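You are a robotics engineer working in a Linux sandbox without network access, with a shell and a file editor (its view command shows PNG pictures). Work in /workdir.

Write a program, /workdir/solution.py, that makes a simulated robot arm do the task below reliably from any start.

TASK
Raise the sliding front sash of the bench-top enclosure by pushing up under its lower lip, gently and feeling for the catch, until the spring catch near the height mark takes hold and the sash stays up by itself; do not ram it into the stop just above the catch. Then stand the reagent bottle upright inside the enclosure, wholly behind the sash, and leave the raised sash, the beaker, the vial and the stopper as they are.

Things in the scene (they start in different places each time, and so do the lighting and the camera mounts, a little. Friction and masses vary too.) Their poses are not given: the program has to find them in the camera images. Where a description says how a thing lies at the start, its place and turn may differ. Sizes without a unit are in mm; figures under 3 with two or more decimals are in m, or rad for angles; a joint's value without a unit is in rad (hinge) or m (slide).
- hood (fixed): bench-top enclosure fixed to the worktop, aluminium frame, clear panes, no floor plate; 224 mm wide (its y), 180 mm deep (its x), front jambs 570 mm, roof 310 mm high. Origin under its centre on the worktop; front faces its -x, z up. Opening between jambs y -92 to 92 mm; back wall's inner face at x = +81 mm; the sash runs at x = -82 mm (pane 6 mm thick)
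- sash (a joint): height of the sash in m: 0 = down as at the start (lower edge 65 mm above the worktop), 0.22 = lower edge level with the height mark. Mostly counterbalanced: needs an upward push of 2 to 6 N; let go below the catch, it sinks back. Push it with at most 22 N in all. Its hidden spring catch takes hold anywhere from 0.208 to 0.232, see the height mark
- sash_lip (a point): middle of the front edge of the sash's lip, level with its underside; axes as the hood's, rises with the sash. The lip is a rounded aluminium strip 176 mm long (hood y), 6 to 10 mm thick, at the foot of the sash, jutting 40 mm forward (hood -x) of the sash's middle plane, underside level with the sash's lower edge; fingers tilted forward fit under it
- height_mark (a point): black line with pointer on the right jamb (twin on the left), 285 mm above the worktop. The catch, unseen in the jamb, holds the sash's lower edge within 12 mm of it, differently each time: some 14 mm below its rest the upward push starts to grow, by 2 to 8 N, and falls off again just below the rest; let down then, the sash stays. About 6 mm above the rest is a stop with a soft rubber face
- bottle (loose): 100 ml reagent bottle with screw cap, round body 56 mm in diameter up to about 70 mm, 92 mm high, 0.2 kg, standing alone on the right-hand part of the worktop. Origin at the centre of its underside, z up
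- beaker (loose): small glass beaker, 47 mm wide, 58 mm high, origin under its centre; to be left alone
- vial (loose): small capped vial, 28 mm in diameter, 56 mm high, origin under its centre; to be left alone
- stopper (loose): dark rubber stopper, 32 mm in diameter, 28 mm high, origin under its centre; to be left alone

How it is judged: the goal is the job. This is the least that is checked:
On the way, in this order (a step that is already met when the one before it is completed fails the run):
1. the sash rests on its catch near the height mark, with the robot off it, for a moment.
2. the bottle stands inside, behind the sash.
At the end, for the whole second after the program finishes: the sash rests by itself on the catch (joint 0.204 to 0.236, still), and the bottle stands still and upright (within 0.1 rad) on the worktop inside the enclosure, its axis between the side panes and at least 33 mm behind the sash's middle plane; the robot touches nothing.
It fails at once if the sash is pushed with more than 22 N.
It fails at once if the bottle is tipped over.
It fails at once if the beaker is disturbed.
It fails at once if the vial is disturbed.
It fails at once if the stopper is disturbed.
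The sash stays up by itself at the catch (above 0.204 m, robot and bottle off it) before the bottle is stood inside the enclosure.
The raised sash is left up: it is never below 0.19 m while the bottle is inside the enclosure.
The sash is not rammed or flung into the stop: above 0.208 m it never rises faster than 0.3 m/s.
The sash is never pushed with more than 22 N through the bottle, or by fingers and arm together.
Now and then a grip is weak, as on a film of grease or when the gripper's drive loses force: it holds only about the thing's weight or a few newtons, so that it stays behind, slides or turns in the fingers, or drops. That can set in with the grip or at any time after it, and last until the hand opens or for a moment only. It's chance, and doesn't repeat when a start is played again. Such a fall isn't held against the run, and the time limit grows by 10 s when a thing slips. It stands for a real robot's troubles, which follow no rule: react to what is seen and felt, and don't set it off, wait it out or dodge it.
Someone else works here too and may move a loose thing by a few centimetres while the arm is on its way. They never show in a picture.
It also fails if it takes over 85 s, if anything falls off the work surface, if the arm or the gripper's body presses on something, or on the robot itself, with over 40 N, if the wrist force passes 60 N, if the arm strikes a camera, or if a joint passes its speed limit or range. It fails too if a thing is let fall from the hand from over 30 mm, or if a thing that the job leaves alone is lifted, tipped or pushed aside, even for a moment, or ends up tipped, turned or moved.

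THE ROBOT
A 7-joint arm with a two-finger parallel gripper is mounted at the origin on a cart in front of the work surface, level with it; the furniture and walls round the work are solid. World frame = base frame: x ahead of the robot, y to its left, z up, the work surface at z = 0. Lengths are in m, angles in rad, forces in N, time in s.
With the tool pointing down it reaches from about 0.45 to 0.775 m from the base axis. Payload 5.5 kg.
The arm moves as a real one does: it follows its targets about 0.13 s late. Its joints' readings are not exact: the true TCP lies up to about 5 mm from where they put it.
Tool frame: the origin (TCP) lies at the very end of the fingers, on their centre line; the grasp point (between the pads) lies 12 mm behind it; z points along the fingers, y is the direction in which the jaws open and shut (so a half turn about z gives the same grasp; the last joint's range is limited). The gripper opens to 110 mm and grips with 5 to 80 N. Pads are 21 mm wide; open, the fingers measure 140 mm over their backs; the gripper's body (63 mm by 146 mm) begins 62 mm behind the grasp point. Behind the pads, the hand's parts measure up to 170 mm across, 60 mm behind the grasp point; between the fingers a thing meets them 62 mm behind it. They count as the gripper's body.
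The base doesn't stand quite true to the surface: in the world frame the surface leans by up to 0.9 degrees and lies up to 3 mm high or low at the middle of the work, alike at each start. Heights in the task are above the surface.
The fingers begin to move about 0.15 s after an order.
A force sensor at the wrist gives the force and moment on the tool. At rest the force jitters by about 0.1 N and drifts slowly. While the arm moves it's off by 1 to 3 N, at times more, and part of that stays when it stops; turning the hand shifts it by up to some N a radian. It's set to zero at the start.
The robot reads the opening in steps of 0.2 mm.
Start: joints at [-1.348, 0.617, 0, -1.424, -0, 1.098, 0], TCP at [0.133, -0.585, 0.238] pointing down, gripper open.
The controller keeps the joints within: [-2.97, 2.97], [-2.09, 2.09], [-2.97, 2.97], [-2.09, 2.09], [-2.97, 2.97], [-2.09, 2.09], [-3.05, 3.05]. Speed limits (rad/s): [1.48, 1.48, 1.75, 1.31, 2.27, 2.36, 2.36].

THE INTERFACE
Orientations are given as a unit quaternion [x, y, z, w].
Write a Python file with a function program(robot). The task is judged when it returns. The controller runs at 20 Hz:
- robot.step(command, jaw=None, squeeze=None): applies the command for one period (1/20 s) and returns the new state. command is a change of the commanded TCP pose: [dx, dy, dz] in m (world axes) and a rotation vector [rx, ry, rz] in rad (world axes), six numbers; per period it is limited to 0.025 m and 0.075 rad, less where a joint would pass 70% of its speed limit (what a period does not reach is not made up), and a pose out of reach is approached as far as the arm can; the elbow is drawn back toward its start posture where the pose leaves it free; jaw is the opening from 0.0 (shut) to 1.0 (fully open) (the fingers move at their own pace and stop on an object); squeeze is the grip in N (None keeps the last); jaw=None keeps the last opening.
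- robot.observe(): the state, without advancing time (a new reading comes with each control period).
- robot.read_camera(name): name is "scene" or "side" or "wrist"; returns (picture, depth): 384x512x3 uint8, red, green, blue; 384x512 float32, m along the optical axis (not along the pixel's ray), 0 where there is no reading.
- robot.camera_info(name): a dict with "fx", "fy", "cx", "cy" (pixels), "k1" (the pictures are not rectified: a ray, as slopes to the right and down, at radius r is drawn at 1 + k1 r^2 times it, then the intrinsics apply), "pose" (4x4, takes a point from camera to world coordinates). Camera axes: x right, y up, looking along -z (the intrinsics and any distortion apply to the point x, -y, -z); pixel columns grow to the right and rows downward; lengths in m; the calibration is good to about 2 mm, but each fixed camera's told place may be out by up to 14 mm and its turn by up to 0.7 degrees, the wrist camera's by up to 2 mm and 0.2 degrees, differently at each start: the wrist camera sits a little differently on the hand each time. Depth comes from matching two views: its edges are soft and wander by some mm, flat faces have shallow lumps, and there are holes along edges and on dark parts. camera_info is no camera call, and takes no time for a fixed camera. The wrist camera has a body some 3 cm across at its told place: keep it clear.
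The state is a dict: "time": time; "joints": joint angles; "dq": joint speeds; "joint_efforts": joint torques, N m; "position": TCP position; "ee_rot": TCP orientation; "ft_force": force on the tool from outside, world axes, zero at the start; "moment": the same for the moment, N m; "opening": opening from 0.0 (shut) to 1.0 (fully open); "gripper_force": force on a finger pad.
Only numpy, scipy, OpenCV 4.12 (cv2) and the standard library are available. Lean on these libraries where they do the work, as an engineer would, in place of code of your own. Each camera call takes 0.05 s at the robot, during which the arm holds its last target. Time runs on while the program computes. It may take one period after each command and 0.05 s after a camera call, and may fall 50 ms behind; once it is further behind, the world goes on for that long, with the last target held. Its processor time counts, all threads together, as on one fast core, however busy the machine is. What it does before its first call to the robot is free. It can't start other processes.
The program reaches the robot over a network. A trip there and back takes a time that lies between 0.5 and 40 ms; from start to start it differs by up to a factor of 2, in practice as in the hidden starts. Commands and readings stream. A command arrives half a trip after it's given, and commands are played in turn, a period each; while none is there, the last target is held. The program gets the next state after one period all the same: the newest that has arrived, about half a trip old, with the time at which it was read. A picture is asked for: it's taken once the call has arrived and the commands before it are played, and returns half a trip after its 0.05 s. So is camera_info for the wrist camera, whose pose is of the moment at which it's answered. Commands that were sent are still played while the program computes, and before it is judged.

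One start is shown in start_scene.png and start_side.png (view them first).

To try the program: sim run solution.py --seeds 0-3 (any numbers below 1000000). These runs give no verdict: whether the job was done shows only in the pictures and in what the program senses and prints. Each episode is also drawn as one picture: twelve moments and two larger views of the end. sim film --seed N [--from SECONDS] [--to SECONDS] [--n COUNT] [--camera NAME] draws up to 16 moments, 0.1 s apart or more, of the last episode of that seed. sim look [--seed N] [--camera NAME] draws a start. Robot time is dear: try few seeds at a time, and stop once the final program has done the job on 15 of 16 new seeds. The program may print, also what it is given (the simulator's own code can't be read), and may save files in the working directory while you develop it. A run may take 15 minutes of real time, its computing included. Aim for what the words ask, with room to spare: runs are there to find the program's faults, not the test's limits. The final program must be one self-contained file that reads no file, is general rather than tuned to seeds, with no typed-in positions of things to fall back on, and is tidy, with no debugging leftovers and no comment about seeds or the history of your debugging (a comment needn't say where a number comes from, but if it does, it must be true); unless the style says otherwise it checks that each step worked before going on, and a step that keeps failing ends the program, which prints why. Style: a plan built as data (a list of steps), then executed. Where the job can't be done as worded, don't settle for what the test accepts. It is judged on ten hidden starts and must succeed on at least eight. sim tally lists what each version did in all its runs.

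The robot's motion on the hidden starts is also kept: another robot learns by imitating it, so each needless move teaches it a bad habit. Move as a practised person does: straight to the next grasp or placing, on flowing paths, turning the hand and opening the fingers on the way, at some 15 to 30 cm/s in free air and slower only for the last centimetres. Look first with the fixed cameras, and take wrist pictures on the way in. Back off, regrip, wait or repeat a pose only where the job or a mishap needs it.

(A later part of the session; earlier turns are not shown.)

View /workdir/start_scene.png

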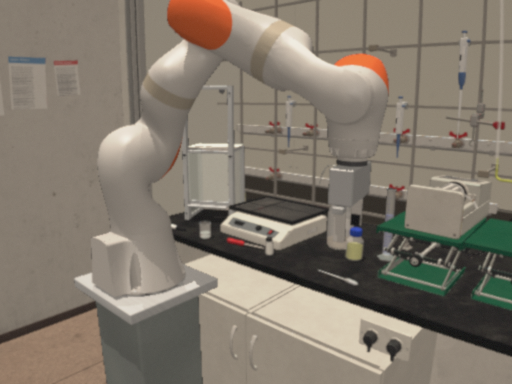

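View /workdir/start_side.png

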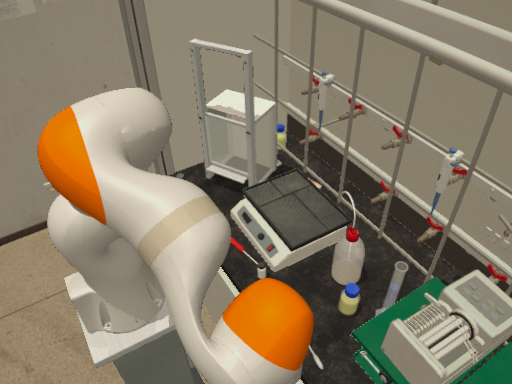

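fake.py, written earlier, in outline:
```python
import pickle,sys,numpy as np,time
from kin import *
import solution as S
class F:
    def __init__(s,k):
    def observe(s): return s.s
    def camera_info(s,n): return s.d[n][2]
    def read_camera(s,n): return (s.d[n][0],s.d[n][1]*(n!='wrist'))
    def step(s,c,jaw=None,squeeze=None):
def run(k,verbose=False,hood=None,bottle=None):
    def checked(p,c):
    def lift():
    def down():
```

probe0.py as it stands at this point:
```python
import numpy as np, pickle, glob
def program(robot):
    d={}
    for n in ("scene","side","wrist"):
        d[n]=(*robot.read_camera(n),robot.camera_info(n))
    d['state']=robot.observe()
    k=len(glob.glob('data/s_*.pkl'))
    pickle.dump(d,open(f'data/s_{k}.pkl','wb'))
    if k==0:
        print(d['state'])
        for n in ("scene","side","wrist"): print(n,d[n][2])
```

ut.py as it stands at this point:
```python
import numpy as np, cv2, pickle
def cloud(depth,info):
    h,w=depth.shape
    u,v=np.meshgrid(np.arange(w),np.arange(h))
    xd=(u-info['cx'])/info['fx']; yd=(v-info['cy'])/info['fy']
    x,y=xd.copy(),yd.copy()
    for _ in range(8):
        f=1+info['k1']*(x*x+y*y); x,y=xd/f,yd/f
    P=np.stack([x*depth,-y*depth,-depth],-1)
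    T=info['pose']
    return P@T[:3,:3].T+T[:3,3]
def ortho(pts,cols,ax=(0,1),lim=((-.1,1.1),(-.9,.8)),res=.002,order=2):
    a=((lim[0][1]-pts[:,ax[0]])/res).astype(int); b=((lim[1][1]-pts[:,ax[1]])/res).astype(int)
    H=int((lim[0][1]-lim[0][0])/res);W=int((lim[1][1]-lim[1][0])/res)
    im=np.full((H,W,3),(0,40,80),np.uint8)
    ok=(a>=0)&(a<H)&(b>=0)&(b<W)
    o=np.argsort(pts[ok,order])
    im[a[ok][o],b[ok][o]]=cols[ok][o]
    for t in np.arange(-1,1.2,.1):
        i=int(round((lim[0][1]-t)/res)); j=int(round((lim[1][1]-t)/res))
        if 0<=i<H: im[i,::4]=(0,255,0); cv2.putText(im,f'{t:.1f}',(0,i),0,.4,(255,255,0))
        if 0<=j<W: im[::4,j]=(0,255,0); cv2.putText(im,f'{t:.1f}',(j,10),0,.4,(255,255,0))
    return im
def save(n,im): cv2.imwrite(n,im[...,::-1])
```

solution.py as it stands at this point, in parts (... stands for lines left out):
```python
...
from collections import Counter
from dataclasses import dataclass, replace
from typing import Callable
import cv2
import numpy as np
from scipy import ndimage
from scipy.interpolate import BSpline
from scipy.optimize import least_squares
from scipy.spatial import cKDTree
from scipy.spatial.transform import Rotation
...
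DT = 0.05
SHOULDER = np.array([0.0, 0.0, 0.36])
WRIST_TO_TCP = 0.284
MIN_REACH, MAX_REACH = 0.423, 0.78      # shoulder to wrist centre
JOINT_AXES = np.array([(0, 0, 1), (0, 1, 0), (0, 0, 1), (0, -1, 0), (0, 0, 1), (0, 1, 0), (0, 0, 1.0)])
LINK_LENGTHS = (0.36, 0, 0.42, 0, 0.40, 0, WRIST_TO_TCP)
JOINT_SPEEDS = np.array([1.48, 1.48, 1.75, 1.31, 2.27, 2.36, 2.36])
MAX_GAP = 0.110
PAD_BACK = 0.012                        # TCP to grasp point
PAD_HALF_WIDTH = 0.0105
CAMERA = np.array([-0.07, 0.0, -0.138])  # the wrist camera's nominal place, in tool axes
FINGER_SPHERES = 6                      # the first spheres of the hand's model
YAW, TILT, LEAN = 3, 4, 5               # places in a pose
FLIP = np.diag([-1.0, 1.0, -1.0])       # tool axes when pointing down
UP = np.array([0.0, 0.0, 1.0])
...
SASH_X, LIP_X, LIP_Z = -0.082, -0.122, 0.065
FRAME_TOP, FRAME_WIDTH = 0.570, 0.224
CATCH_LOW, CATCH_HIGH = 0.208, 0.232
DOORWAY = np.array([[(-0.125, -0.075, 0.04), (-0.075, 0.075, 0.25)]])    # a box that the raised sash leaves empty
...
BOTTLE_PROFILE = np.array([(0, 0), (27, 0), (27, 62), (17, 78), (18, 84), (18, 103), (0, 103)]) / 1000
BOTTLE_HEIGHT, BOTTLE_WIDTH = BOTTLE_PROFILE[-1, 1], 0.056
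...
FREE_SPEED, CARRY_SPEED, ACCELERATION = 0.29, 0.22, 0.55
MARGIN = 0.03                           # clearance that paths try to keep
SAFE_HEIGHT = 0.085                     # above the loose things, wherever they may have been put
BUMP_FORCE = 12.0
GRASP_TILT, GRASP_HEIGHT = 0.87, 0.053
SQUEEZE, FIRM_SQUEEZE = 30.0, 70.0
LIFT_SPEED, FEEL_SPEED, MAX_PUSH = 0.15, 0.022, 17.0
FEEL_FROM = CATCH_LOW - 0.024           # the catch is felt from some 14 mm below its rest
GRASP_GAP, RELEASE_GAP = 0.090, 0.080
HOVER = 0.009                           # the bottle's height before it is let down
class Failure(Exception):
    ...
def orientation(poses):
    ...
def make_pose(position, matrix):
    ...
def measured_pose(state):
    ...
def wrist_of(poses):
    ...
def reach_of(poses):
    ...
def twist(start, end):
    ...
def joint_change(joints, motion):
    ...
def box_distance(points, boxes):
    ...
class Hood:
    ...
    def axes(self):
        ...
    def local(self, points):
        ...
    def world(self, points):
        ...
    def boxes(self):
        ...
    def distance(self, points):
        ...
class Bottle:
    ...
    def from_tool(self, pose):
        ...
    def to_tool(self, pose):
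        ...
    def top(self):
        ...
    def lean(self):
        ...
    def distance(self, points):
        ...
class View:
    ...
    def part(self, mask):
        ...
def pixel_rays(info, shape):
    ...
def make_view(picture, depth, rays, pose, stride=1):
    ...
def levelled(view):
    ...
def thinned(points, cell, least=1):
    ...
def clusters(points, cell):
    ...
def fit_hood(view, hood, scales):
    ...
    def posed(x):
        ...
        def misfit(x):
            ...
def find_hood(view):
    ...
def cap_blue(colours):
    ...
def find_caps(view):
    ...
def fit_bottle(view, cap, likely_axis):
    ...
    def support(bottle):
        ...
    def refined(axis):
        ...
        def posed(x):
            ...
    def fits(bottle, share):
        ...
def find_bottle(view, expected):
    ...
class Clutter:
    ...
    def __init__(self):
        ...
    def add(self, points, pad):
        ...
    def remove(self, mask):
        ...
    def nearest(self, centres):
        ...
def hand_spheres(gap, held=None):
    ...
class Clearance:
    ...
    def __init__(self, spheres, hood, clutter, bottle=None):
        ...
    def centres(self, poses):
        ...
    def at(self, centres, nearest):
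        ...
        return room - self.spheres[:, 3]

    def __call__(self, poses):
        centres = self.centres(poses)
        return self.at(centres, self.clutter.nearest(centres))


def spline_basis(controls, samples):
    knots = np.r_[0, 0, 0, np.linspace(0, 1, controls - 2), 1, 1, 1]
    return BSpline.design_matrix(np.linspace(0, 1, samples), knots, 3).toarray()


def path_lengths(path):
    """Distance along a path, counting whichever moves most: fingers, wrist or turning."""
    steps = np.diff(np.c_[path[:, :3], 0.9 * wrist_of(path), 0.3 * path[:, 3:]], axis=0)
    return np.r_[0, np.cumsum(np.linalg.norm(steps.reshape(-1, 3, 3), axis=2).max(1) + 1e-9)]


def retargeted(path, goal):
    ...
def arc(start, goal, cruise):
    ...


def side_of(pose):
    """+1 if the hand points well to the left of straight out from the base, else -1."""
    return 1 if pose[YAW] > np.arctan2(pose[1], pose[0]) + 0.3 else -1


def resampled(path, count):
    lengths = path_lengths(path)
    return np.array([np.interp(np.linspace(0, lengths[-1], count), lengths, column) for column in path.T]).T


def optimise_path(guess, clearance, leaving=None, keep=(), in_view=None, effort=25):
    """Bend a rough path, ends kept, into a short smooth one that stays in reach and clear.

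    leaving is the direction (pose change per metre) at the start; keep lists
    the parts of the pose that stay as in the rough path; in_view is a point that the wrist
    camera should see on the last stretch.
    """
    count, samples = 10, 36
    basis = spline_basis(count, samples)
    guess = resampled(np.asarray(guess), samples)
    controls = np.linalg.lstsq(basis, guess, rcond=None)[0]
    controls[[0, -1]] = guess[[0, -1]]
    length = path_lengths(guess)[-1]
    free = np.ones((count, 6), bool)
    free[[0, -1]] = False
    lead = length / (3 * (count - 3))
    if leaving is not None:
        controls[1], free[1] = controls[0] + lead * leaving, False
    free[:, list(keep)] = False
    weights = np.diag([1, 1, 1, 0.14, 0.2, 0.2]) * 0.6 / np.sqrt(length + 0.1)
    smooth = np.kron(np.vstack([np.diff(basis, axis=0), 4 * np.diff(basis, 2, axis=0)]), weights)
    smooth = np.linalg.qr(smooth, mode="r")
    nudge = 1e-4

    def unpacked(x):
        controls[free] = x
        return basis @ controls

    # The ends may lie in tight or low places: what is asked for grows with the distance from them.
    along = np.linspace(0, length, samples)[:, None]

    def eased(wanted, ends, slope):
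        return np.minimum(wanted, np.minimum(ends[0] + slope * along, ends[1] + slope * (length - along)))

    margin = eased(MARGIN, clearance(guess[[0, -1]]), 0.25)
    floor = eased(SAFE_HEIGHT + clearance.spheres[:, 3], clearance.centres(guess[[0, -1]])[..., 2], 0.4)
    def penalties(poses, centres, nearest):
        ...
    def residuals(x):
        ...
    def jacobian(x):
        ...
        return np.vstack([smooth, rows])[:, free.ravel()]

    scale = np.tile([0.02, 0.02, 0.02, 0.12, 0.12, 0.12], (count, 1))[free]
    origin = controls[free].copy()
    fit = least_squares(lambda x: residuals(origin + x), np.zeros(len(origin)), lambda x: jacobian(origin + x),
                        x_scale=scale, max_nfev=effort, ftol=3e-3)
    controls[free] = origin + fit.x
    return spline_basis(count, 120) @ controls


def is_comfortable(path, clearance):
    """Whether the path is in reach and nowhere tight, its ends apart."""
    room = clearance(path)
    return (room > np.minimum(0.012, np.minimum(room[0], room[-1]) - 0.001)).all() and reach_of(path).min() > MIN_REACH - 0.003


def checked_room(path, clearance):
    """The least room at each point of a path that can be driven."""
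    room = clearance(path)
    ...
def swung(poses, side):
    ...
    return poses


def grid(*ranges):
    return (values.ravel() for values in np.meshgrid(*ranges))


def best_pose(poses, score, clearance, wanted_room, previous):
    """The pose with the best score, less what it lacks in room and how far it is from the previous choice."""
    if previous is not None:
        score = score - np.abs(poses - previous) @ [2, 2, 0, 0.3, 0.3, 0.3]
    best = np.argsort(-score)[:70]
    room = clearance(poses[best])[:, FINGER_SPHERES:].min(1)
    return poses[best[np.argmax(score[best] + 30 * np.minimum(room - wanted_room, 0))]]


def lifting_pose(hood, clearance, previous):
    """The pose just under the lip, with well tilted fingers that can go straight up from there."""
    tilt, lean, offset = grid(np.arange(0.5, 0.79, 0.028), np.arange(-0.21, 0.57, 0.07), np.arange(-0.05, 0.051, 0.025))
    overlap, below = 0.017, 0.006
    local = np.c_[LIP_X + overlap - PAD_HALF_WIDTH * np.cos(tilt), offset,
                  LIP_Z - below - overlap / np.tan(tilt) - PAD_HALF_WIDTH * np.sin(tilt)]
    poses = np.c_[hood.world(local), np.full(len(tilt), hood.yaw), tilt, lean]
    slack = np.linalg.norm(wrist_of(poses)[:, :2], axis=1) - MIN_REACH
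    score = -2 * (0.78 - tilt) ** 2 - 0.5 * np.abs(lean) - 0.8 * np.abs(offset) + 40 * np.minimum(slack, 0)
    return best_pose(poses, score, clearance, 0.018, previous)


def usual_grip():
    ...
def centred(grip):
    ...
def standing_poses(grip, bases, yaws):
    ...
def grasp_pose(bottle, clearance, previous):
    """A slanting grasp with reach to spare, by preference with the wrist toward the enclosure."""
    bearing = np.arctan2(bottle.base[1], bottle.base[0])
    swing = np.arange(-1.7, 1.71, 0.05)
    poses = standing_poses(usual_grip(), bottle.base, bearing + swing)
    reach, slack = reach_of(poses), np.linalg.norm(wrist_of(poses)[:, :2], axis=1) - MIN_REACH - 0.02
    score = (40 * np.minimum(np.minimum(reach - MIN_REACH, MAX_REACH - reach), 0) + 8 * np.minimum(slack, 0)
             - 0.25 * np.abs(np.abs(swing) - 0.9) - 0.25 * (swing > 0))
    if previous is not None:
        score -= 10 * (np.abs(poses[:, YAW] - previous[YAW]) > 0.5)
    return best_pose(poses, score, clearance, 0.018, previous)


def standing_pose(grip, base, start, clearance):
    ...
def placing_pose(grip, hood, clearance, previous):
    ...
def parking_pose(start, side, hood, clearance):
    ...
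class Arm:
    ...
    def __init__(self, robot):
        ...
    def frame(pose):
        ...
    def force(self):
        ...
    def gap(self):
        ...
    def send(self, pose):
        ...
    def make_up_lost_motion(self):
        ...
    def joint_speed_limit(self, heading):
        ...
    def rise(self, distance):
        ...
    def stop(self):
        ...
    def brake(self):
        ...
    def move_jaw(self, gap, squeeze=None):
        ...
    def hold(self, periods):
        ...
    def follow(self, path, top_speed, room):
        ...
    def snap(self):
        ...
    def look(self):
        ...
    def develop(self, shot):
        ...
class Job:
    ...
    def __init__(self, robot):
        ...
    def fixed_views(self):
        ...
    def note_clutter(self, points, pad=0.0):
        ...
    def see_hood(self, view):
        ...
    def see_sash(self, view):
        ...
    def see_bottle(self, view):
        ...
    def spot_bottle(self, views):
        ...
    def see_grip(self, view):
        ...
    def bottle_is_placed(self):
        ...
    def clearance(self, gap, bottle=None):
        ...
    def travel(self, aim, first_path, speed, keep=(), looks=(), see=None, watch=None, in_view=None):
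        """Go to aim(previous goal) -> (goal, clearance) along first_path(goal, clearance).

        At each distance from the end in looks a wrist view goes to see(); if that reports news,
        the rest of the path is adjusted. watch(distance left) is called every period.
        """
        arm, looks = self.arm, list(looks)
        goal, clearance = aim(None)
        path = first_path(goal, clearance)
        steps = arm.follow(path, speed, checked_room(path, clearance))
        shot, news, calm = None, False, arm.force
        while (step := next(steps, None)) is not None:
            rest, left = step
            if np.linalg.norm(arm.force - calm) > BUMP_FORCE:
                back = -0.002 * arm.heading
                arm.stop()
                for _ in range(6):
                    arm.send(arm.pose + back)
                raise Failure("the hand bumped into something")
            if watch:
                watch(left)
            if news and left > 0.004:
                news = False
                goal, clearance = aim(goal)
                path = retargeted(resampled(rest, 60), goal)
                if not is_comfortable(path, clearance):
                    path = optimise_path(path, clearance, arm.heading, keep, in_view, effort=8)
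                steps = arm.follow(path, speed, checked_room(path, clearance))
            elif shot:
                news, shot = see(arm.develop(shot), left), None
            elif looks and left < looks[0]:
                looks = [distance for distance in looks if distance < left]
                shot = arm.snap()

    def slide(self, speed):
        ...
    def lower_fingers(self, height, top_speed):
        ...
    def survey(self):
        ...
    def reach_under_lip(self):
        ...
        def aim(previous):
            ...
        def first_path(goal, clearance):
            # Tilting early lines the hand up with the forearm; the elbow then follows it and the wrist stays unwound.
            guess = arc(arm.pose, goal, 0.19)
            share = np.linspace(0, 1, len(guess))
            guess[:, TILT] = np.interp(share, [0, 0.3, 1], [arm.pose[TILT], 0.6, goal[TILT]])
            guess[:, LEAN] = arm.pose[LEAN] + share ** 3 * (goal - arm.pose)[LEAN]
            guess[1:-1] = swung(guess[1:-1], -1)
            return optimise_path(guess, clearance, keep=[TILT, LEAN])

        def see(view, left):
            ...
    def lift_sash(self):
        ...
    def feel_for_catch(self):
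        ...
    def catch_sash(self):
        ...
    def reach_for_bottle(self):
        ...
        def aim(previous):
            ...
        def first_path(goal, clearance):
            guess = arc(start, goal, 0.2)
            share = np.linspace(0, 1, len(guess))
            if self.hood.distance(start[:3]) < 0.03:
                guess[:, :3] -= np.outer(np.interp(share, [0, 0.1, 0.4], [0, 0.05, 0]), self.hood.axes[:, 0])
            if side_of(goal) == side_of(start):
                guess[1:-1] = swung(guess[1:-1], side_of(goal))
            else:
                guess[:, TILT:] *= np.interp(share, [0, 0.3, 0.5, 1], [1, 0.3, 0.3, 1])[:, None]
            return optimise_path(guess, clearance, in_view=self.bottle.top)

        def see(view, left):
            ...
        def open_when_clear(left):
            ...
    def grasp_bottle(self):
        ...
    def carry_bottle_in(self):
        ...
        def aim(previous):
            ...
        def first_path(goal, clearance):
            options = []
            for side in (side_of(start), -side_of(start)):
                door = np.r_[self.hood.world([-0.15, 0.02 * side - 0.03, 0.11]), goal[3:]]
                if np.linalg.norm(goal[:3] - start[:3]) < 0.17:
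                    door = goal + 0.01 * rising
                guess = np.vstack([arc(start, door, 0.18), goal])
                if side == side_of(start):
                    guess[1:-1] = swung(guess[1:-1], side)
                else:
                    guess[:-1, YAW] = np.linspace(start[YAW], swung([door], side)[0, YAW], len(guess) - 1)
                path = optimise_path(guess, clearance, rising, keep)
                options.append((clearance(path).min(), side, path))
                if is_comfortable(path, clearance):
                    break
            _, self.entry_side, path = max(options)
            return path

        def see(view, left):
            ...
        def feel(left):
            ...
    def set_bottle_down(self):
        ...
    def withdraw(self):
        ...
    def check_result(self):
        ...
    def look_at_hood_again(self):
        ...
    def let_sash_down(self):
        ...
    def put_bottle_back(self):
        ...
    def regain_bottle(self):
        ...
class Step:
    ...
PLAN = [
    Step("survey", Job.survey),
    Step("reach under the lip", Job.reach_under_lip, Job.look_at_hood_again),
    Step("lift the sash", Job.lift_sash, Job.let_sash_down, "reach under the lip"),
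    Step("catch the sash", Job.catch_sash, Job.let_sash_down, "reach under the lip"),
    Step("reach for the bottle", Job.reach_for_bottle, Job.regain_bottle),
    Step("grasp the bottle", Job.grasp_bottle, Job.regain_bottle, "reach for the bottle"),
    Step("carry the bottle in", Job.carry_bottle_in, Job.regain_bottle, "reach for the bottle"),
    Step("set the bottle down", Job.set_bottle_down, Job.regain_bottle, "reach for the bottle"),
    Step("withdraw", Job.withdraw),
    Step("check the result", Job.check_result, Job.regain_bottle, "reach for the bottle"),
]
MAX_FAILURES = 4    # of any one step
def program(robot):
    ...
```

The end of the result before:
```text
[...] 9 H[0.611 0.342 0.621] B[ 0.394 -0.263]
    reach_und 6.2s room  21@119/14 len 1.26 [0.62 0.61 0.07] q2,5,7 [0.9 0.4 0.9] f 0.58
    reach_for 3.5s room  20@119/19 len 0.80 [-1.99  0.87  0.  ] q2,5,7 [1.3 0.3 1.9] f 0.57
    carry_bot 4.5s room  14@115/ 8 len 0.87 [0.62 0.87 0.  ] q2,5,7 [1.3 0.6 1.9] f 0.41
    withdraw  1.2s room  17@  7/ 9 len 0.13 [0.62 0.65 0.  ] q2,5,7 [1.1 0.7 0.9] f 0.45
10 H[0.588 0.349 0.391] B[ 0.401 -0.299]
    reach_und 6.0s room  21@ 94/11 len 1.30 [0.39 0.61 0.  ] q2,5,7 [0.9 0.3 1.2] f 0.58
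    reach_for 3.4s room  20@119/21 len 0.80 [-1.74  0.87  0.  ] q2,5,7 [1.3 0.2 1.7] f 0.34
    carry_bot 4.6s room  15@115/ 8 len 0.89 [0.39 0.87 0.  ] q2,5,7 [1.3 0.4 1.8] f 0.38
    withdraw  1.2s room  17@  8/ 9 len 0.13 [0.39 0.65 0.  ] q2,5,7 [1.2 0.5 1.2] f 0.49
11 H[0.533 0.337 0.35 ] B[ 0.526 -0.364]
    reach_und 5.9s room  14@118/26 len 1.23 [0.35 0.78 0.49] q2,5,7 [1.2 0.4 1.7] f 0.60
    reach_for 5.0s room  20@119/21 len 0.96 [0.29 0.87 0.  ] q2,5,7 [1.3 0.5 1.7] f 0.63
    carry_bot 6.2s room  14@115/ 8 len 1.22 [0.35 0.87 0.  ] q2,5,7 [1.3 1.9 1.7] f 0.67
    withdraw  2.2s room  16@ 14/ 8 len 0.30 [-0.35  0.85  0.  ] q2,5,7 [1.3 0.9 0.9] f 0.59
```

```bash
cd /workdir; cat > sweep.py <<'E'
from fake import *
import re
from multiprocessing import Pool
r=np.random.default_rng(int(sys.argv[1])); A=[]
while len(A)<80:
    h=np.array([r.uniform(.528,.62),r.uniform(.315,.375),r.uniform(.28,.7)]); b=np.array([r.uniform(.38,.555),r.uniform(-.41,-.235)])
    if np.hypot(*(b-[.615,-.275]))<.095 or np.hypot(*h[:2])<.625 or h[1]+.112*np.cos(h[2])+.09*np.sin(h[2])>.5: continue
    A.append((int(r.integers(12)),False,h,b))
n=0
with Pool(4) as P:
    for o in P.map(job,A):
        rooms=[int(x) for x in re.findall(r'room +(-?\d+)',o)]; q=[[float(y) for y in x.split()] for x in re.findall(r'q2,5,7 \[(.*?)\]',o)]; f=[float(x) for x in re.findall(r' f (\S+)',o)]; T=[float(x) for x in re.findall(r' (\d+\.\d)s ',o)]
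        if 'FAIL' in o or min(rooms)<8 or max(x[2] for x in q)>2.3 or max(x[1] for x in q)>1.5 or max(f)>.7 or max(T)>6.8: print(o); n+=1
print(n)
E
OMP_NUM_THREADS=1 python3 sweep.py 0
```

```text
1 H[0.59  0.354 0.538] B[ 0.447 -0.235]
    reach_und 6.2s room  20@119/26 len 1.28 [0.54 0.56 0.  ] q2,5,7 [0.9 0.4 1. ] f 0.56
    FAIL reach_for_bottle there is no clear path in reach ['room  20@  0/26 len 0.71']
0 H[0.565 0.327 0.318] B[ 0.482 -0.358]
    reach_und 5.6s room  25@ 93/11 len 1.24 [0.32 0.7  0.21] q2,5,7 [0.9 1.9 2.7] f 0.63
    reach_for 3.3s room  18@119/ 7 len 0.76 [-1.34  0.87  0.  ] q2,5,7 [1.3 1.1 1.8] f 0.58
    carry_bot 4.8s room  14@115/ 8 len 0.92 [0.32 0.87 0.  ] q2,5,7 [1.3 0.4 1.9] f 0.39
    withdraw  1.4s room  17@  9/12 len 0.16 [0.32 0.55 0.  ] q2,5,7 [1.2 0.7 1.3] f 0.59
6 H[0.59  0.327 0.676] B[ 0.444 -0.392]
    reach_und 5.3s room   5@118/14 len 1.11 [0.68 0.53 0.  ] q2,5,7 [0.8 0.2 1.2] f 0.58
    reach_for 3.4s room  16@  0/26 len 0.78 [-1.62  0.87  0.  ] q2,5,7 [1.3 0.3 1.3] f 0.53
    carry_bot 5.4s room  13@115/ 8 len 1.04 [0.68 0.87 0.  ] q2,5,7 [1.3 0.6 1.6] f 0.36
    withdraw  1.3s room  17@  8/ 9 len 0.15 [0.68 0.55 0.  ] q2,5,7 [1.1 0.9 0.8] f 0.49
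3 H[0.594 0.316 0.598] B[ 0.47  -0.247]
    reach_und 8.0s room  14@111/17 len 1.40 [ 0.6   0.56 -0.14] q2,5,7 [0.9 0.7 1.4] f 0.58
    reach_for 3.1s room  15@  0/ 6 len 0.67 [0.47 0.87 0.  ] q2,5,7 [1.3 0.3 1.6] f 0.55
    carry_bot 4.4s room  14@115/11 len 0.83 [0.6  0.87 0.  ] q2,5,7 [1.3 0.3 1.6] f 0.42
    withdraw  1.2s room  17@  7/ 9 len 0.13 [0.6  0.55 0.  ] q2,5,7 [1.1 0.5 1. ] f 0.53
0 H[0.605 0.319 0.425] B[ 0.455 -0.241]
    reach_und 5.9s room  20@119/26 len 1.25 [0.42 0.56 0.  ] q2,5,7 [0.9 0.3 1. ] f 0.57
    reach_for 3.7s room  20@  0/26 len 0.71 [0.56 0.87 0.  ] q2,5,7 [1.2 0.3 1.9] f 0.56
    carry_bot 4.8s room  14@115/11 len 0.89 [0.42 0.87 0.  ] q2,5,7 [1.2 0.5 1.9] f 0.43
    withdraw  1.2s room  17@  8/ 9 len 0.15 [0.42 0.55 0.  ] q2,5,7 [1.1 0.9 0.9] f 0.71
1 H[0.58  0.331 0.382] B[ 0.535 -0.37 ]
    reach_und 6.0s room  17@ 91/11 len 1.30 [0.38 0.58 0.07] q2,5,7 [0.9 0.4 1.4] f 0.58
    FAIL reach_for_bottle there is no clear path in reach ['room  20@119/11 len 0.77']
1 H[0.612 0.318 0.626] B[ 0.453 -0.265]
    reach_und 5.6s room   4@117/14 len 1.18 [0.63 0.56 0.  ] q2,5,7 [0.8 0.3 0.7] f 0.56
    reach_for 3.4s room  20@  0/26 len 0.71 [0.47 0.87 0.  ] q2,5,7 [1.2 0.5 2.1] f 0.57
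    carry_bot 4.2s room  14@115/11 len 0.78 [0.63 0.87 0.  ] q2,5,7 [1.2 0.5 2.1] f 0.47
    withdraw  1.4s room  17@ 15/11 len 0.15 [0.63 0.65 0.  ] q2,5,7 [1.2 0.5 1.2] f 0.48
0 H[0.562 0.32  0.554] B[ 0.428 -0.287]
    reach_und 5.5s room  15@119/26 len 1.19 [0.55 0.67 0.56] q2,5,7 [1.3 0.3 1.3] f 0.60
    reach_for 3.5s room  15@  0/26 len 0.78 [-1.89  0.87  0.  ] q2,5,7 [1.3 0.3 1.8] f 0.41
    carry_bot 7.4s room  14@117/11 len 1.43 [0.55 0.87 0.  ] q2,5,7 [1.3 1.8 1.8] f 0.59
    withdraw  1.9s room  16@ 12/11 len 0.25 [1.25 0.65 0.  ] q2,5,7 [0.9 0.6 0.6] f 0.59
1 H[0.536 0.339 0.647] B[ 0.463 -0.25 ]
    FAIL reach_under_lip there is no clear path in reach ['room  -2@119/26 len 1.21']
2 H[0.538 0.339 0.28 ] B[ 0.51  -0.261]
    reach_und 5.6s room  25@ 83/25 len 1.28 [0.28 0.64 0.14] q2,5,7 [0.9 1.8 2.6] f 0.58
    reach_for 4.5s room  20@119/21 len 0.85 [0.43 0.87 0.  ] q2,5,7 [1.3 1.  1.6] f 0.57
    carry_bot 6.3s room  12@113/11 len 1.21 [0.28 0.87 0.  ] q2,5,7 [1.5 0.7 1.7] f 0.41
    withdraw  1.6s room  17@ 11/12 len 0.18 [0.28 0.55 0.  ] q2,5,7 [1.1 1.4 1.2] f 0.57
3 H[0.567 0.34  0.526] B[ 0.401 -0.247]
    reach_und 5.5s room  18@119/26 len 1.21 [0.53 0.67 0.42] q2,5,7 [1.2 0.2 1.2] f 0.60
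    reach_for 3.2s room  18@118/17 len 0.74 [-1.6   0.87  0.  ] q2,5,7 [1.3 0.3 1.7] f 0.40
    carry_bot 5.2s room  -9@  1/27 len 0.91 [0.53 0.87 0.  ] q2,5,7 [1.3 0.4 1.8] f 0.38
    withdraw  1.5s room  16@ 14/ 8 len 0.17 [0.23 0.55 0.  ] q2,5,7 [1.1 0.5 1. ] f 0.46
10 H[0.58  0.344 0.658] B[ 0.395 -0.288]
    reach_und 5.6s room   2@118/14 len 1.18 [ 0.66  0.53 -0.07] q2,5,7 [0.8 0.2 0.8] f 0.60
    reach_for 3.6s room  16@  0/26 len 0.84 [-1.78  0.87  0.  ] q2,5,7 [1.2 0.4 1.9] f 0.55
    carry_bot 5.0s room  14@115/ 8 len 0.96 [0.66 0.87 0.  ] q2,5,7 [1.3 0.6 1.9] f 0.40
    withdraw  1.3s room  17@ 18/11 len 0.15 [ 0.66  0.55 -0.  ] q2,5,7 [1.1 0.9 0.9] f 0.49
7 H[0.558 0.326 0.563] B[ 0.443 -0.352]
    reach_und 5.5s room  15@119/26 len 1.19 [0.56 0.67 0.56] q2,5,7 [1.3 0.2 1.3] f 0.61
    reach_for 3.4s room  15@  0/26 len 0.76 [-1.57  0.87  0.  ] q2,5,7 [1.3 0.3 1.6] f 0.49
    carry_bot 7.1s room  14@117/11 len 1.35 [0.56 0.87 0.  ] q2,5,7 [1.3 1.9 1.6] f 0.59
    withdraw  1.7s room  16@ 18/11 len 0.23 [1.16 0.55 0.  ] q2,5,7 [0.9 0.5 0.5] f 0.59
11 H[0.546 0.346 0.29 ] B[ 0.409 -0.255]
    reach_und 5.9s room  19@119/23 len 1.28 [0.29 0.58 0.14] q2,5,7 [1.  0.7 1.8] f 0.60
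    reach_for 3.9s room  19@  0/ 7 len 0.85 [0.64 0.87 0.  ] q2,5,7 [1.  1.  2.6] f 0.61
    carry_bot 7.0s room  15@116/ 8 len 1.17 [0.29 0.87 0.  ] q2,5,7 [1.  2.9 2.8] f 0.76
    withdraw  1.5s room  17@ 19/ 8 len 0.16 [ 0.09  0.65 -0.  ] q2,5,7 [1.  0.7 0.4] f 0.54
7 H[0.592 0.323 0.411] B[ 0.505 -0.252]
    reach_und 6.0s room  19@ 92/11 len 1.31 [0.41 0.56 0.  ] q2,5,7 [0.9 0.4 1.3] f 0.57
    reach_for 3.7s room  20@  0/26 len 0.74 [0.44 0.87 0.  ] q2,5,7 [1.2 0.4 1.8] f 0.57
    carry_bot 5.1s room  14@115/11 len 0.96 [0.41 0.87 0.  ] q2,5,7 [1.2 0.5 1.8] f 0.43
    withdraw  1.3s room  16@  8/ 9 len 0.15 [0.41 0.55 0.  ] q2,5,7 [1.1 0.9 0.8] f 0.71
10 H[0.559 0.329 0.625] B[ 0.482 -0.327]
    FAIL reach_under_lip there is no clear path in reach ['room   4@104/17 len 1.65']
4 H[0.554 0.329 0.572] B[ 0.502 -0.376]
    reach_und 5.5s room  15@119/26 len 1.19 [0.57 0.67 0.56] q2,5,7 [1.3 0.3 1.3] f 0.61
    reach_for 3.6s room  15@  0/26 len 0.81 [-1.19  0.87 -0.  ] q2,5,7 [1.2 0.3 1.1] f 0.57
    carry_bot 7.0s room  13@116/11 len 1.33 [0.57 0.87 0.  ] q2,5,7 [1.2 1.9 1.1] f 0.59
    withdraw  1.8s room  16@ 11/11 len 0.25 [1.27 0.65 0.  ] q2,5,7 [0.9 0.5 0.6] f 0.58
3 H[0.581 0.324 0.286] B[ 0.456 -0.277]
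    reach_und 5.4s room  28@119/ 7 len 1.28 [0.29 0.64 0.07] q2,5,7 [0.8 2.1 2.6] f 0.58
    reach_for 4.0s room  20@119/21 len 0.81 [0.4  0.87 0.  ] q2,5,7 [1.3 1.1 1.6] f 0.55
    carry_bot 5.6s room  14@115/11 len 1.08 [0.29 0.87 0.  ] q2,5,7 [1.3 0.6 1.7] f 0.43
    withdraw  1.2s room  17@ 16/11 len 0.14 [0.29 0.55 0.  ] q2,5,7 [1.1 1.2 0.9] f 0.64
4 H[0.575 0.327 0.608] B[ 0.532 -0.355]
    reach_und 8.6s room  11@119/26 len 1.45 [ 0.61  0.5  -0.14] q2,5,7 [0.9 0.6 1.6] f 0.57
    reach_for 3.3s room  11@  0/26 len 0.74 [0.31 0.87 0.  ] q2,5,7 [1.3 0.2 1.6] f 0.53
    carry_bot 5.1s room  12@  3/29 len 0.96 [0.61 0.87 0.  ] q2,5,7 [1.3 0.4 1.6] f 0.42
    withdraw  1.4s room  16@ 14/11 len 0.17 [0.91 0.55 0.  ] q2,5,7 [1.1 0.3 1. ] f 0.40
6 H[0.583 0.358 0.342] B[ 0.429 -0.282]
    reach_und 6.0s room  20@ 94/11 len 1.30 [0.34 0.67 0.  ] q2,5,7 [1.  0.2 1.3] f 0.59
    reach_for 3.5s room  20@119/21 len 0.81 [-1.88  0.87  0.  ] q2,5,7 [1.3 0.2 1.8] f 0.38
    carry_bot 7.5s room  10@119/25 len 1.47 [0.44 0.87 0.  ] q2,5,7 [1.3 1.8 1.8] f 0.59
    withdraw  1.1s room  10@  4/14 len 0.11 [0.54 0.65 0.  ] q2,5,7 [0.9 0.2 0. ] f 0.35
2 H[0.539 0.32  0.504] B[ 0.409 -0.269]
    reach_und 5.8s room  18@119/26 len 1.21 [0.5  0.7  0.56] q2,5,7 [1.3 0.4 1.5] f 0.60
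    reach_for 3.7s room  18@  0/26 len 0.85 [-2.03  0.87  0.  ] q2,5,7 [1.3 0.4 1.9] f 0.52
    carry_bot 8.5s room  12@116/11 len 1.62 [0.5  0.87 0.  ] q2,5,7 [1.3 2.  1.9] f 0.56
    withdraw  2.8s room   8@119/15 len 0.39 [1.4  0.75 0.  ] q2,5,7 [1.2 0.7 0.9] f 0.58
9 H[0.582 0.323 0.315] B[ 0.437 -0.248]
    reach_und 5.7s room  24@ 92/11 len 1.27 [0.32 0.61 0.07] q2,5,7 [1.1 1.3 2.4] f 0.88
    reach_for 3.9s room  20@119/21 len 0.79 [0.58 0.87 0.  ] q2,5,7 [1.1 0.8 2.4] f 0.58
    carry_bot 5.4s room  13@115/11 len 1.02 [0.32 0.87 0.  ] q2,5,7 [1.4 0.7 2.4] f 0.47
    withdraw  1.2s room  17@ 15/11 len 0.14 [0.32 0.55 0.  ] q2,5,7 [1.1 1.2 1. ] f 0.53
10 H[0.597 0.331 0.674] B[ 0.384 -0.378]
    reach_und 5.7s room   6@117/14 len 1.17 [0.67 0.53 0.  ] q2,5,7 [0.8 0.2 0.8] f 0.57
    reach_for 3.7s room  16@  0/26 len 0.86 [-1.73  0.87  0.  ] q2,5,7 [1.3 0.2 1.5] f 0.54
    carry_bot 5.4s room  14@115/ 8 len 1.05 [0.67 0.87 0.  ] q2,5,7 [1.3 0.6 1.7] f 0.41
    withdraw  1.6s room  16@  7/14 len 0.18 [0.67 0.65 0.  ] q2,5,7 [1.1 0.9 0.8] f 0.43
23
```

```bash
cd /workdir; sim run probe0.py --seeds 12-31 | grep -c ran; ls data/s_* | wc -l; python3 - <<'E'
s=open('base.py').read()
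a=s.index('def spline_basis'); b=s.index('def path_lengths')
s=s[:a]+'''def spacing(count):
    """Shares of a path from 0 to 1, closer together at its ends."""
    even = np.linspace(0, 1, count)
    return 0.5 * even + 0.5 * even ** 2 * (3 - 2 * even)


'''+s[b:]
s=s.replace('''def resampled(path, count):
    lengths = path_lengths(path)
    return np.array([np.interp(np.linspace(0, lengths[-1], count), lengths, column) for column in path.T]).T''','''def resampled(path, shares):
    lengths = path_lengths(path)
    return np.array([np.interp(shares * lengths[-1], lengths, column) for column in path.T]).T''')
s=s.replace('''    count, samples = 10, 36
    basis = spline_basis(count, samples)
    guess = resampled(np.asarray(guess), samples)
''','''    count, shares = 11, spacing(42)
    knots = np.r_[0, 0, 0, spacing(count - 2), 1, 1, 1]
    spline = BSpline(knots, np.eye(count), 3)
    basis = spline(shares)
    guess = resampled(np.asarray(guess), shares)
''').replace('''    lead = length / (3 * (count - 3))
''','').replace("controls[0] + lead * leaving","controls[0] + leaving * length * knots[4] / 3")
s=s.replace('''    weights = np.diag([1, 1, 1, 0.14, 0.2, 0.2]) * 0.6 / np.sqrt(length + 0.1)
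    smooth = np.kron(np.vstack([np.diff(basis, axis=0), 4 * np.diff(basis, 2, axis=0)]), weights)
    smooth = np.linalg.qr(smooth, mode="r")
''','''    stretch_and_bend = np.vstack([spline(shares, 1), 0.11 * spline(shares, 2)]) * np.tile(np.gradient(shares), 2)[:, None] ** 0.5
    smooth = np.kron(np.linalg.qr(stretch_and_bend, mode="r"), np.diag([1, 1, 1, 0.14, 0.2, 0.2])) * 0.1 / np.sqrt(length + 0.1)
''').replace("along = np.linspace(0, length, samples)[:, None]","along = length * shares[:, None]").replace("return spline_basis(count, 120) @ controls","return spline(spacing(120)) @ controls")
s=s.replace('''def is_comfortable(path, clearance):
    """Whether the path is in reach and nowhere tight, its ends apart."""
    room = clearance(path)
    return (room > np.minimum(0.012,''','''def is_clear(path, clearance, wanted):
    """Whether the path is in reach and has the wanted room, or as much as its ends have."""
    room = clearance(path)
    return (room > np.minimum(wanted,''')
s=s.replace('''    """+1 if the hand points well to the left of straight out from the base, else -1."""
    return 1 if pose[YAW] > np.arctan2(pose[1], pose[0]) + 0.3 else -1''','''    """+1 if the hand points to the left of straight out from the base, else -1."""
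    wrist = wrist_of(pose)
    return 1 if wrist[0] * pose[1] - wrist[1] * pose[0] > 0 else -1''')
s=s.replace("np.arange(-0.21, 0.57, 0.07)","np.arange(-0.42, 0.71, 0.07)")
s=s.replace('''    if previous is not None:
        score -= 10 * (np.abs(poses[:, YAW] - previous[YAW]) > 0.5)
''','')
s=s.replace('''def best_pose(poses, score, clearance, wanted_room, previous):
    """The pose with the best score, less what it lacks in room and how far it is from the previous choice."""
    if previous is not None:
        score = score - np.abs(poses - previous) @ [2, 2, 0, 0.3, 0.3, 0.3]
    best = np.argsort(-score)[:70]''','''def best_pose(poses, score, clearance, wanted_room, near):
    """The pose with the best score, less what it lacks in room and how far it is from the pose near."""
    if near is not None:
        apart = np.abs(poses - near)
        score = score - apart @ [2, 2, 0, 0.3, 0.3, 0.3] - 2 * np.maximum(apart[:, 3:].max(1) - 0.25, 0)
    best = np.argsort(-score)[:160]''')
open('base.py','w').write(s)
s=open('job.py').read()
s=s.replace("resampled(rest, 60)","resampled(rest, spacing(60))").replace("if not is_comfortable(path, clearance):","if not is_clear(path, clearance, 0.012):").replace("if is_comfortable(path, clearance):","if is_clear(path, clearance, 0.005):")
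s=s.replace('''        path = first_path(goal, clearance)
''','''        path = first_path(goal, clearance)
        if not is_clear(path, clearance, 0.005):
            path = optimise_path(path, clearance, None, keep, in_view)
''')
s=s.replace('''            guess[1:-1] = swung(guess[1:-1], -1)
            return optimise_path(guess, clearance, keep=[TILT, LEAN])''','''            guess[1:-1] = swung(guess[1:-1], side_of(goal))
            return optimise_path(guess, clearance, keep=[TILT, LEAN])''')
open('job.py','w').write(s)
E
cat base.py job.py > solution.py; python3 - <<'E'
from fake import *
import glob
for k in range(len(glob.glob('data/s_*'))):
    j=S.Job(F(k)); j.survey(); h=j.hood; print(k,h.origin[:2],round(h.yaw,2),'r %.3f rel %.2f'%(np.hypot(*h.origin[:2]),h.yaw-np.arctan2(h.origin[1],h.origin[0])),j.bottle and j.bottle.base)
E
```

```text
20
32
0 [0.591 0.329] 0.34 r 0.676 rel -0.17 [ 0.43  -0.289  0.   ]
1 [0.616 0.329] 0.37 r 0.698 rel -0.12 [ 0.469 -0.266  0.   ]
2 [0.578 0.321] 0.53 r 0.661 rel 0.03 [ 0.521 -0.361  0.   ]
3 [0.602 0.357] 0.67 r 0.700 rel 0.13 [ 0.506 -0.325  0.   ]
4 [0.603 0.338] 0.37 r 0.692 rel -0.14 [ 0.451 -0.314  0.   ]
5 [0.608 0.358] 0.44 r 0.705 rel -0.09 [ 0.422 -0.275  0.   ]
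6 [0.555 0.323] 0.46 r 0.642 rel -0.07 [ 0.461 -0.387  0.   ]
7 [0.596 0.373] 0.42 r 0.703 rel -0.14 [ 0.506 -0.325  0.   ]
8 [0.587 0.35 ] 0.61 r 0.683 rel 0.07 [ 0.418 -0.311  0.   ]
9 [0.611 0.342] 0.62 r 0.700 rel 0.11 [ 0.394 -0.263  0.   ]
10 [0.588 0.349] 0.39 r 0.684 rel -0.15 [ 0.401 -0.299  0.   ]
11 [0.533 0.337] 0.35 r 0.631 rel -0.21 [ 0.526 -0.364  0.   ]
12 [0.615 0.336] 0.65 r 0.701 rel 0.15 [ 0.43  -0.254  0.001]
13 [0.617 0.36 ] 0.43 r 0.714 rel -0.10 [ 0.524 -0.379  0.   ]
14 [0.562 0.373] 0.41 r 0.675 rel -0.18 [ 0.429 -0.25   0.   ]
15 [0.609 0.363] 0.36 r 0.709 rel -0.18 [ 0.374 -0.264  0.   ]
16 [0.572 0.323] 0.48 r 0.657 rel -0.04 [ 0.458 -0.27   0.   ]
17 [0.602 0.313] 0.46 r 0.679 rel -0.02 [ 0.497 -0.384  0.   ]
18 [0.549 0.33 ] 0.37 r 0.641 rel -0.17 [ 0.479 -0.386  0.   ]
19 [0.589 0.367] 0.37 r 0.694 rel -0.19 [ 0.49  -0.267  0.   ]
20 [0.582 0.335] 0.52 r 0.672 rel -0.00 [ 0.492 -0.264  0.   ]
21 [0.53  0.321] 0.36 r 0.619 rel -0.18 [ 0.491 -0.38   0.   ]
22 [0.536 0.321] 0.57 r 0.625 rel 0.03 [ 0.414 -0.302  0.   ]
23 [0.595 0.348] 0.38 r 0.689 rel -0.14 [ 0.522 -0.246  0.   ]
24 [0.596 0.329] 0.47 r 0.681 rel -0.04 [ 0.492 -0.331  0.   ]
25 [0.557 0.308] 0.52 r 0.637 rel 0.02 [ 0.445 -0.369  0.   ]
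26 [0.592 0.329] 0.59 r 0.677 rel 0.08 [ 0.51  -0.371  0.   ]
27 [0.609 0.323] 0.45 r 0.690 rel -0.04 [ 0.539 -0.383  0.   ]
28 [0.619 0.368] 0.34 r 0.720 rel -0.19 [ 0.546 -0.391  0.   ]
29 [0.58  0.345] 0.44 r 0.675 rel -0.10 [ 0.419 -0.372  0.   ]
30 [0.569 0.33 ] 0.56 r 0.658 rel 0.03 [ 0.466 -0.363  0.   ]
31 [0.566 0.316] 0.49 r 0.648 rel -0.02 [ 0.474 -0.467  0.   ]
```

```bash
cd /workdir; python3 - <<'E'
from fake import *
import ut,cv2
j=S.Job(F(31))
for v in j.fixed_views(): print([(len(c),np.median(c,0),np.ptp(c,axis=0)) for c in S.find_caps(v)])
d=F(31).d; ut.save('a.png',cv2.resize(np.hstack([d['scene'][0][180:340,280:440],d['side'][0][220:380,280:440]]),None,fx=4,fy=4))
E
python3 - <<'E'
s=open('/workdir/sweep.py').read()
s=s.replace("A=[]","A=[(k,) for k in range(31)]").replace("r.uniform(.315,.375),r.uniform(.28,.7)","r.uniform(.31,.375),r.uniform(.33,.68)").replace("r.uniform(-.41,-.235)","r.uniform(-.41,-.24)").replace("<.625","<.618")
open('/workdir/sweep.py','w').write(s)
E
OMP_NUM_THREADS=1 python3 sweep.py 0
```

View /workdir/a.png

```text
[(137, array([ 0.474, -0.467,  0.102]), array([0.044, 0.042, 0.025]))]
[(53, array([ 0.472, -0.461,  0.094]), array([0.035, 0.036, 0.027]))]
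6 H[0.555 0.323 0.456] B[ 0.461 -0.387]
    reach_und 5.7s room  18@119/26 len 1.23 [0.46 0.67 0.42] q2,5,7 [1.2 0.4 1.5] f 0.60
    reach_for 4.2s room  18@  0/26 len 0.95 [-1.6   0.87  0.  ] q2,5,7 [1.3 0.4 1.5] f 0.58
    carry_bot 5.4s room  13@113/ 8 len 1.04 [0.46 0.87 0.  ] q2,5,7 [1.3 0.4 1.8] f 0.41
    withdraw  2.3s room   6@114/11 len 0.26 [0.16 0.55 0.  ] q2,5,7 [1.2 0.4 1.1] f 0.39
11 H[0.533 0.337 0.35 ] B[ 0.526 -0.364]
    reach_und 5.6s room  19@115/26 len 1.23 [0.35 0.78 0.56] q2,5,7 [1.2 0.7 2. ] f 0.60
    reach_for 4.7s room  15@  0/25 len 1.02 [0.29 0.87 0.  ] q2,5,7 [1.1 1.  2.3] f 0.63
    carry_bot 6.7s room  11@112/11 len 1.27 [0.35 0.87 0.  ] q2,5,7 [1.6 0.9 2.2] f 0.42
    FAIL withdraw there is no clear path in reach ['room  15@115/13 len 0.32']
14 H[0.562 0.373 0.41 ] B[ 0.429 -0.25 ]
    reach_und 5.8s room  25@ 88/11 len 1.30 [0.41 0.64 0.07] q2,5,7 [1.  0.3 1.4] f 0.59
    reach_for 4.2s room  20@119/21 len 0.82 [0.57 0.87 0.  ] q2,5,7 [1.1 0.8 2.4] f 0.60
    carry_bot 5.3s room  14@113/11 len 1.02 [0.41 0.87 0.  ] q2,5,7 [1.3 0.7 2.4] f 0.48
    withdraw  1.2s room  17@ 21/11 len 0.13 [0.41 0.65 0.  ] q2,5,7 [1.1 0.9 0.9] f 0.48
16 H[0.572 0.323 0.476] B[ 0.458 -0.27 ]
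    reach_und 5.5s room  18@119/26 len 1.21 [0.48 0.67 0.42] q2,5,7 [1.2 0.3 1.4] f 0.60
    reach_for 4.4s room  18@  0/26 len 0.82 [0.42 0.87 0.  ] q2,5,7 [1.1 1.  2.5] f 0.60
    carry_bot 5.2s room  13@113/11 len 0.98 [0.48 0.87 0.  ] q2,5,7 [1.4 0.9 2.4] f 0.50
    withdraw  1.7s room  16@  8/14 len 0.20 [0.88 0.55 0.  ] q2,5,7 [1.2 0.7 1.1] f 0.56
21 H[0.53  0.321 0.364] B[ 0.491 -0.38 ]
    reach_und 5.9s room  20@ 78/25 len 1.28 [0.36 0.75 0.42] q2,5,7 [1.2 0.8 2. ] f 0.60
    reach_for 6.8s room  10@ 48/13 len 1.35 [-1.31  0.87  0.  ] q2,5,7 [1.3 0.7 2.2] f 0.62
    carry_bot 5.8s room  13@113/ 8 len 1.10 [0.36 0.87 0.  ] q2,5,7 [1.3 0.3 1.8] f 0.45
    FAIL withdraw there is no clear path in reach ['room   1@119/11 len 0.25']
22 H[0.536 0.321 0.566] B[ 0.414 -0.302]
    reach_und 5.3s room  21@119/ 7 len 1.22 [0.57 0.75 0.7 ] q2,5,7 [1.1 1.3 2.2] f 0.58
    reach_for 3.5s room  20@119/19 len 0.78 [-1.68  0.87  0.  ] q2,5,7 [1.2 1.  2. ] f 0.43
    carry_bot 5.2s room  12@111/ 8 len 0.97 [0.57 0.87 0.  ] q2,5,7 [1.6 0.6 2.2] f 0.49
    FAIL withdraw there is no clear path in reach ['room   9@112/25 len 0.44']
28 H[0.619 0.368 0.344] B[ 0.546 -0.391]
    reach_und 5.5s room  34@119/ 7 len 1.25 [0.34 0.75 0.  ] q2,5,7 [1.  0.3 1. ] f 0.57
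    FAIL reach_for_bottle there is no clear path in reach ['room  19@119/11 len 0.93']
8 H[0.54  0.357 0.514] B[ 0.434 -0.327]
    reach_und 5.8s room  21@119/ 7 len 1.26 [0.51 0.7  0.42] q2,5,7 [1.2 0.3 1.4] f 0.60
    reach_for 3.5s room  20@119/21 len 0.81 [-1.55  0.87  0.  ] q2,5,7 [1.3 0.3 1.5] f 0.55
    carry_bot 5.1s room  13@113/ 8 len 0.98 [0.51 0.87 0.  ] q2,5,7 [1.3 0.4 1.8] f 0.39
    withdraw  1.9s room   7@114/11 len 0.21 [0.21 0.55 0.  ] q2,5,7 [1.2 0.5 1.1] f 0.46
0 H[0.559 0.335 0.642] B[ 0.42  -0.304]
    reach_und 5.5s room  21@119/ 7 len 1.20 [0.64 0.72 0.7 ] q2,5,7 [1.4 0.2 1.3] f 0.62
    reach_for 3.4s room  18@119/19 len 0.77 [-1.63  0.87  0.  ] q2,5,7 [1.3 0.3 1.6] f 0.45
    carry_bot 5.1s room  13@113/ 8 len 0.96 [0.64 0.87 0.  ] q2,5,7 [1.3 0.5 1.8] f 0.41
    FAIL withdraw there is no clear path in reach ['room  16@ 16/ 8 len 0.26']
7 H[0.555 0.337 0.616] B[ 0.49  -0.247]
    reach_und 5.5s room  18@119/26 len 1.20 [0.62 0.7  0.63] q2,5,7 [1.3 0.2 1.3] f 0.61
    reach_for 5.0s room  18@  0/26 len 0.85 [0.43 0.87 0.  ] q2,5,7 [1.2 0.5 1.9] f 0.59
    carry_bot 4.9s room  14@113/11 len 0.92 [0.62 0.87 0.  ] q2,5,7 [1.3 0.4 1.9] f 0.42
    FAIL withdraw there is no clear path in reach ['room  16@ 19/11 len 0.18']
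2 H[0.538 0.336 0.33 ] B[ 0.51  -0.265]
    reach_und 6.0s room  22@119/26 len 1.30 [0.33 0.64 0.21] q2,5,7 [1.1 0.7 1.9] f 0.60
    reach_for 4.5s room  20@119/21 len 0.82 [0.42 0.87 0.  ] q2,5,7 [1.2 0.6 1.8] f 0.61
    carry_bot 6.2s room  12@111/11 len 1.18 [0.33 0.87 0.  ] q2,5,7 [1.5 0.6 1.9] f 0.41
    FAIL withdraw there is no clear path in reach ['room  16@ 10/12 len 0.25']
3 H[0.567 0.338 0.535] B[ 0.401 -0.251]
    reach_und 5.5s room  21@119/ 7 len 1.21 [0.54 0.72 0.49] q2,5,7 [1.3 0.3 1.4] f 0.60
    reach_for 3.2s room  18@115/17 len 0.72 [-1.61  0.87  0.  ] q2,5,7 [1.3 0.3 1.7] f 0.44
    carry_bot 5.0s room  -3@  1/27 len 0.89 [0.54 0.87 0.  ] q2,5,7 [1.3 0.4 1.8] f 0.41
    withdraw  1.6s room  16@ 17/ 8 len 0.18 [0.24 0.55 0.  ] q2,5,7 [1.2 0.6 1. ] f 0.54
8 H[0.56  0.321 0.467] B[ 0.512 -0.335]
    reach_und 5.7s room  21@119/ 7 len 1.22 [0.47 0.72 0.49] q2,5,7 [1.3 0.3 1.5] f 0.61
    reach_for 3.5s room  12@119/19 len 0.76 [-1.28  0.87  0.  ] q2,5,7 [1.3 0.4 1.2] f 0.58
    carry_bot 5.1s room  11@  3/11 len 0.98 [0.47 0.87 0.  ] q2,5,7 [1.3 0.4 1.6] f 0.40
    FAIL withdraw there is no clear path in reach ['room  16@ 18/ 8 len 0.22']
11 H[0.546 0.343 0.338] B[ 0.409 -0.26 ]
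    reach_und 5.7s room  19@119/26 len 1.27 [0.34 0.58 0.21] q2,5,7 [1.  0.7 1.8] f 0.60
    reach_for 4.1s room  17@  2/11 len 0.84 [0.58 0.87 0.  ] q2,5,7 [1.  1.  2.6] f 0.61
    carry_bot 5.8s room  13@111/11 len 1.11 [0.34 0.87 0.  ] q2,5,7 [1.6 1.  2.6] f 0.52
    withdraw  2.0s room   8@115/13 len 0.23 [0.34 0.55 0.  ] q2,5,7 [1.3 1.3 1.2] f 0.48
10 H[0.559 0.326 0.618] B[ 0.482 -0.329]
    reach_und 5.5s room  21@119/ 7 len 1.19 [0.62 0.72 0.7 ] q2,5,7 [1.4 0.2 1.3] f 0.62
    reach_for 3.4s room  19@119/11 len 0.75 [-1.5   0.87  0.  ] q2,5,7 [1.3 0.3 1.5] f 0.50
    carry_bot 5.3s room  13@113/ 8 len 1.01 [0.62 0.87 0.  ] q2,5,7 [1.3 0.5 1.8] f 0.39
    FAIL withdraw there is no clear path in reach ['room  16@ 17/ 8 len 0.28']
3 H[0.535 0.311 0.533] B[ 0.413 -0.244]
    reach_und 5.6s room  21@119/ 7 len 1.21 [0.53 0.75 0.7 ] q2,5,7 [1.3 0.6 1.8] f 0.60
    reach_for 4.7s room  20@119/21 len 0.94 [0.67 0.87 0.  ] q2,5,7 [1.  1.  2.6] f 0.61
    carry_bot 5.7s room  -6@  0/27 len 0.99 [0.53 0.87 0.  ] q2,5,7 [1.6 0.9 2.6] f 0.51
    FAIL withdraw there is no clear path in reach ['room   8@113/25 len 0.48']
16
```

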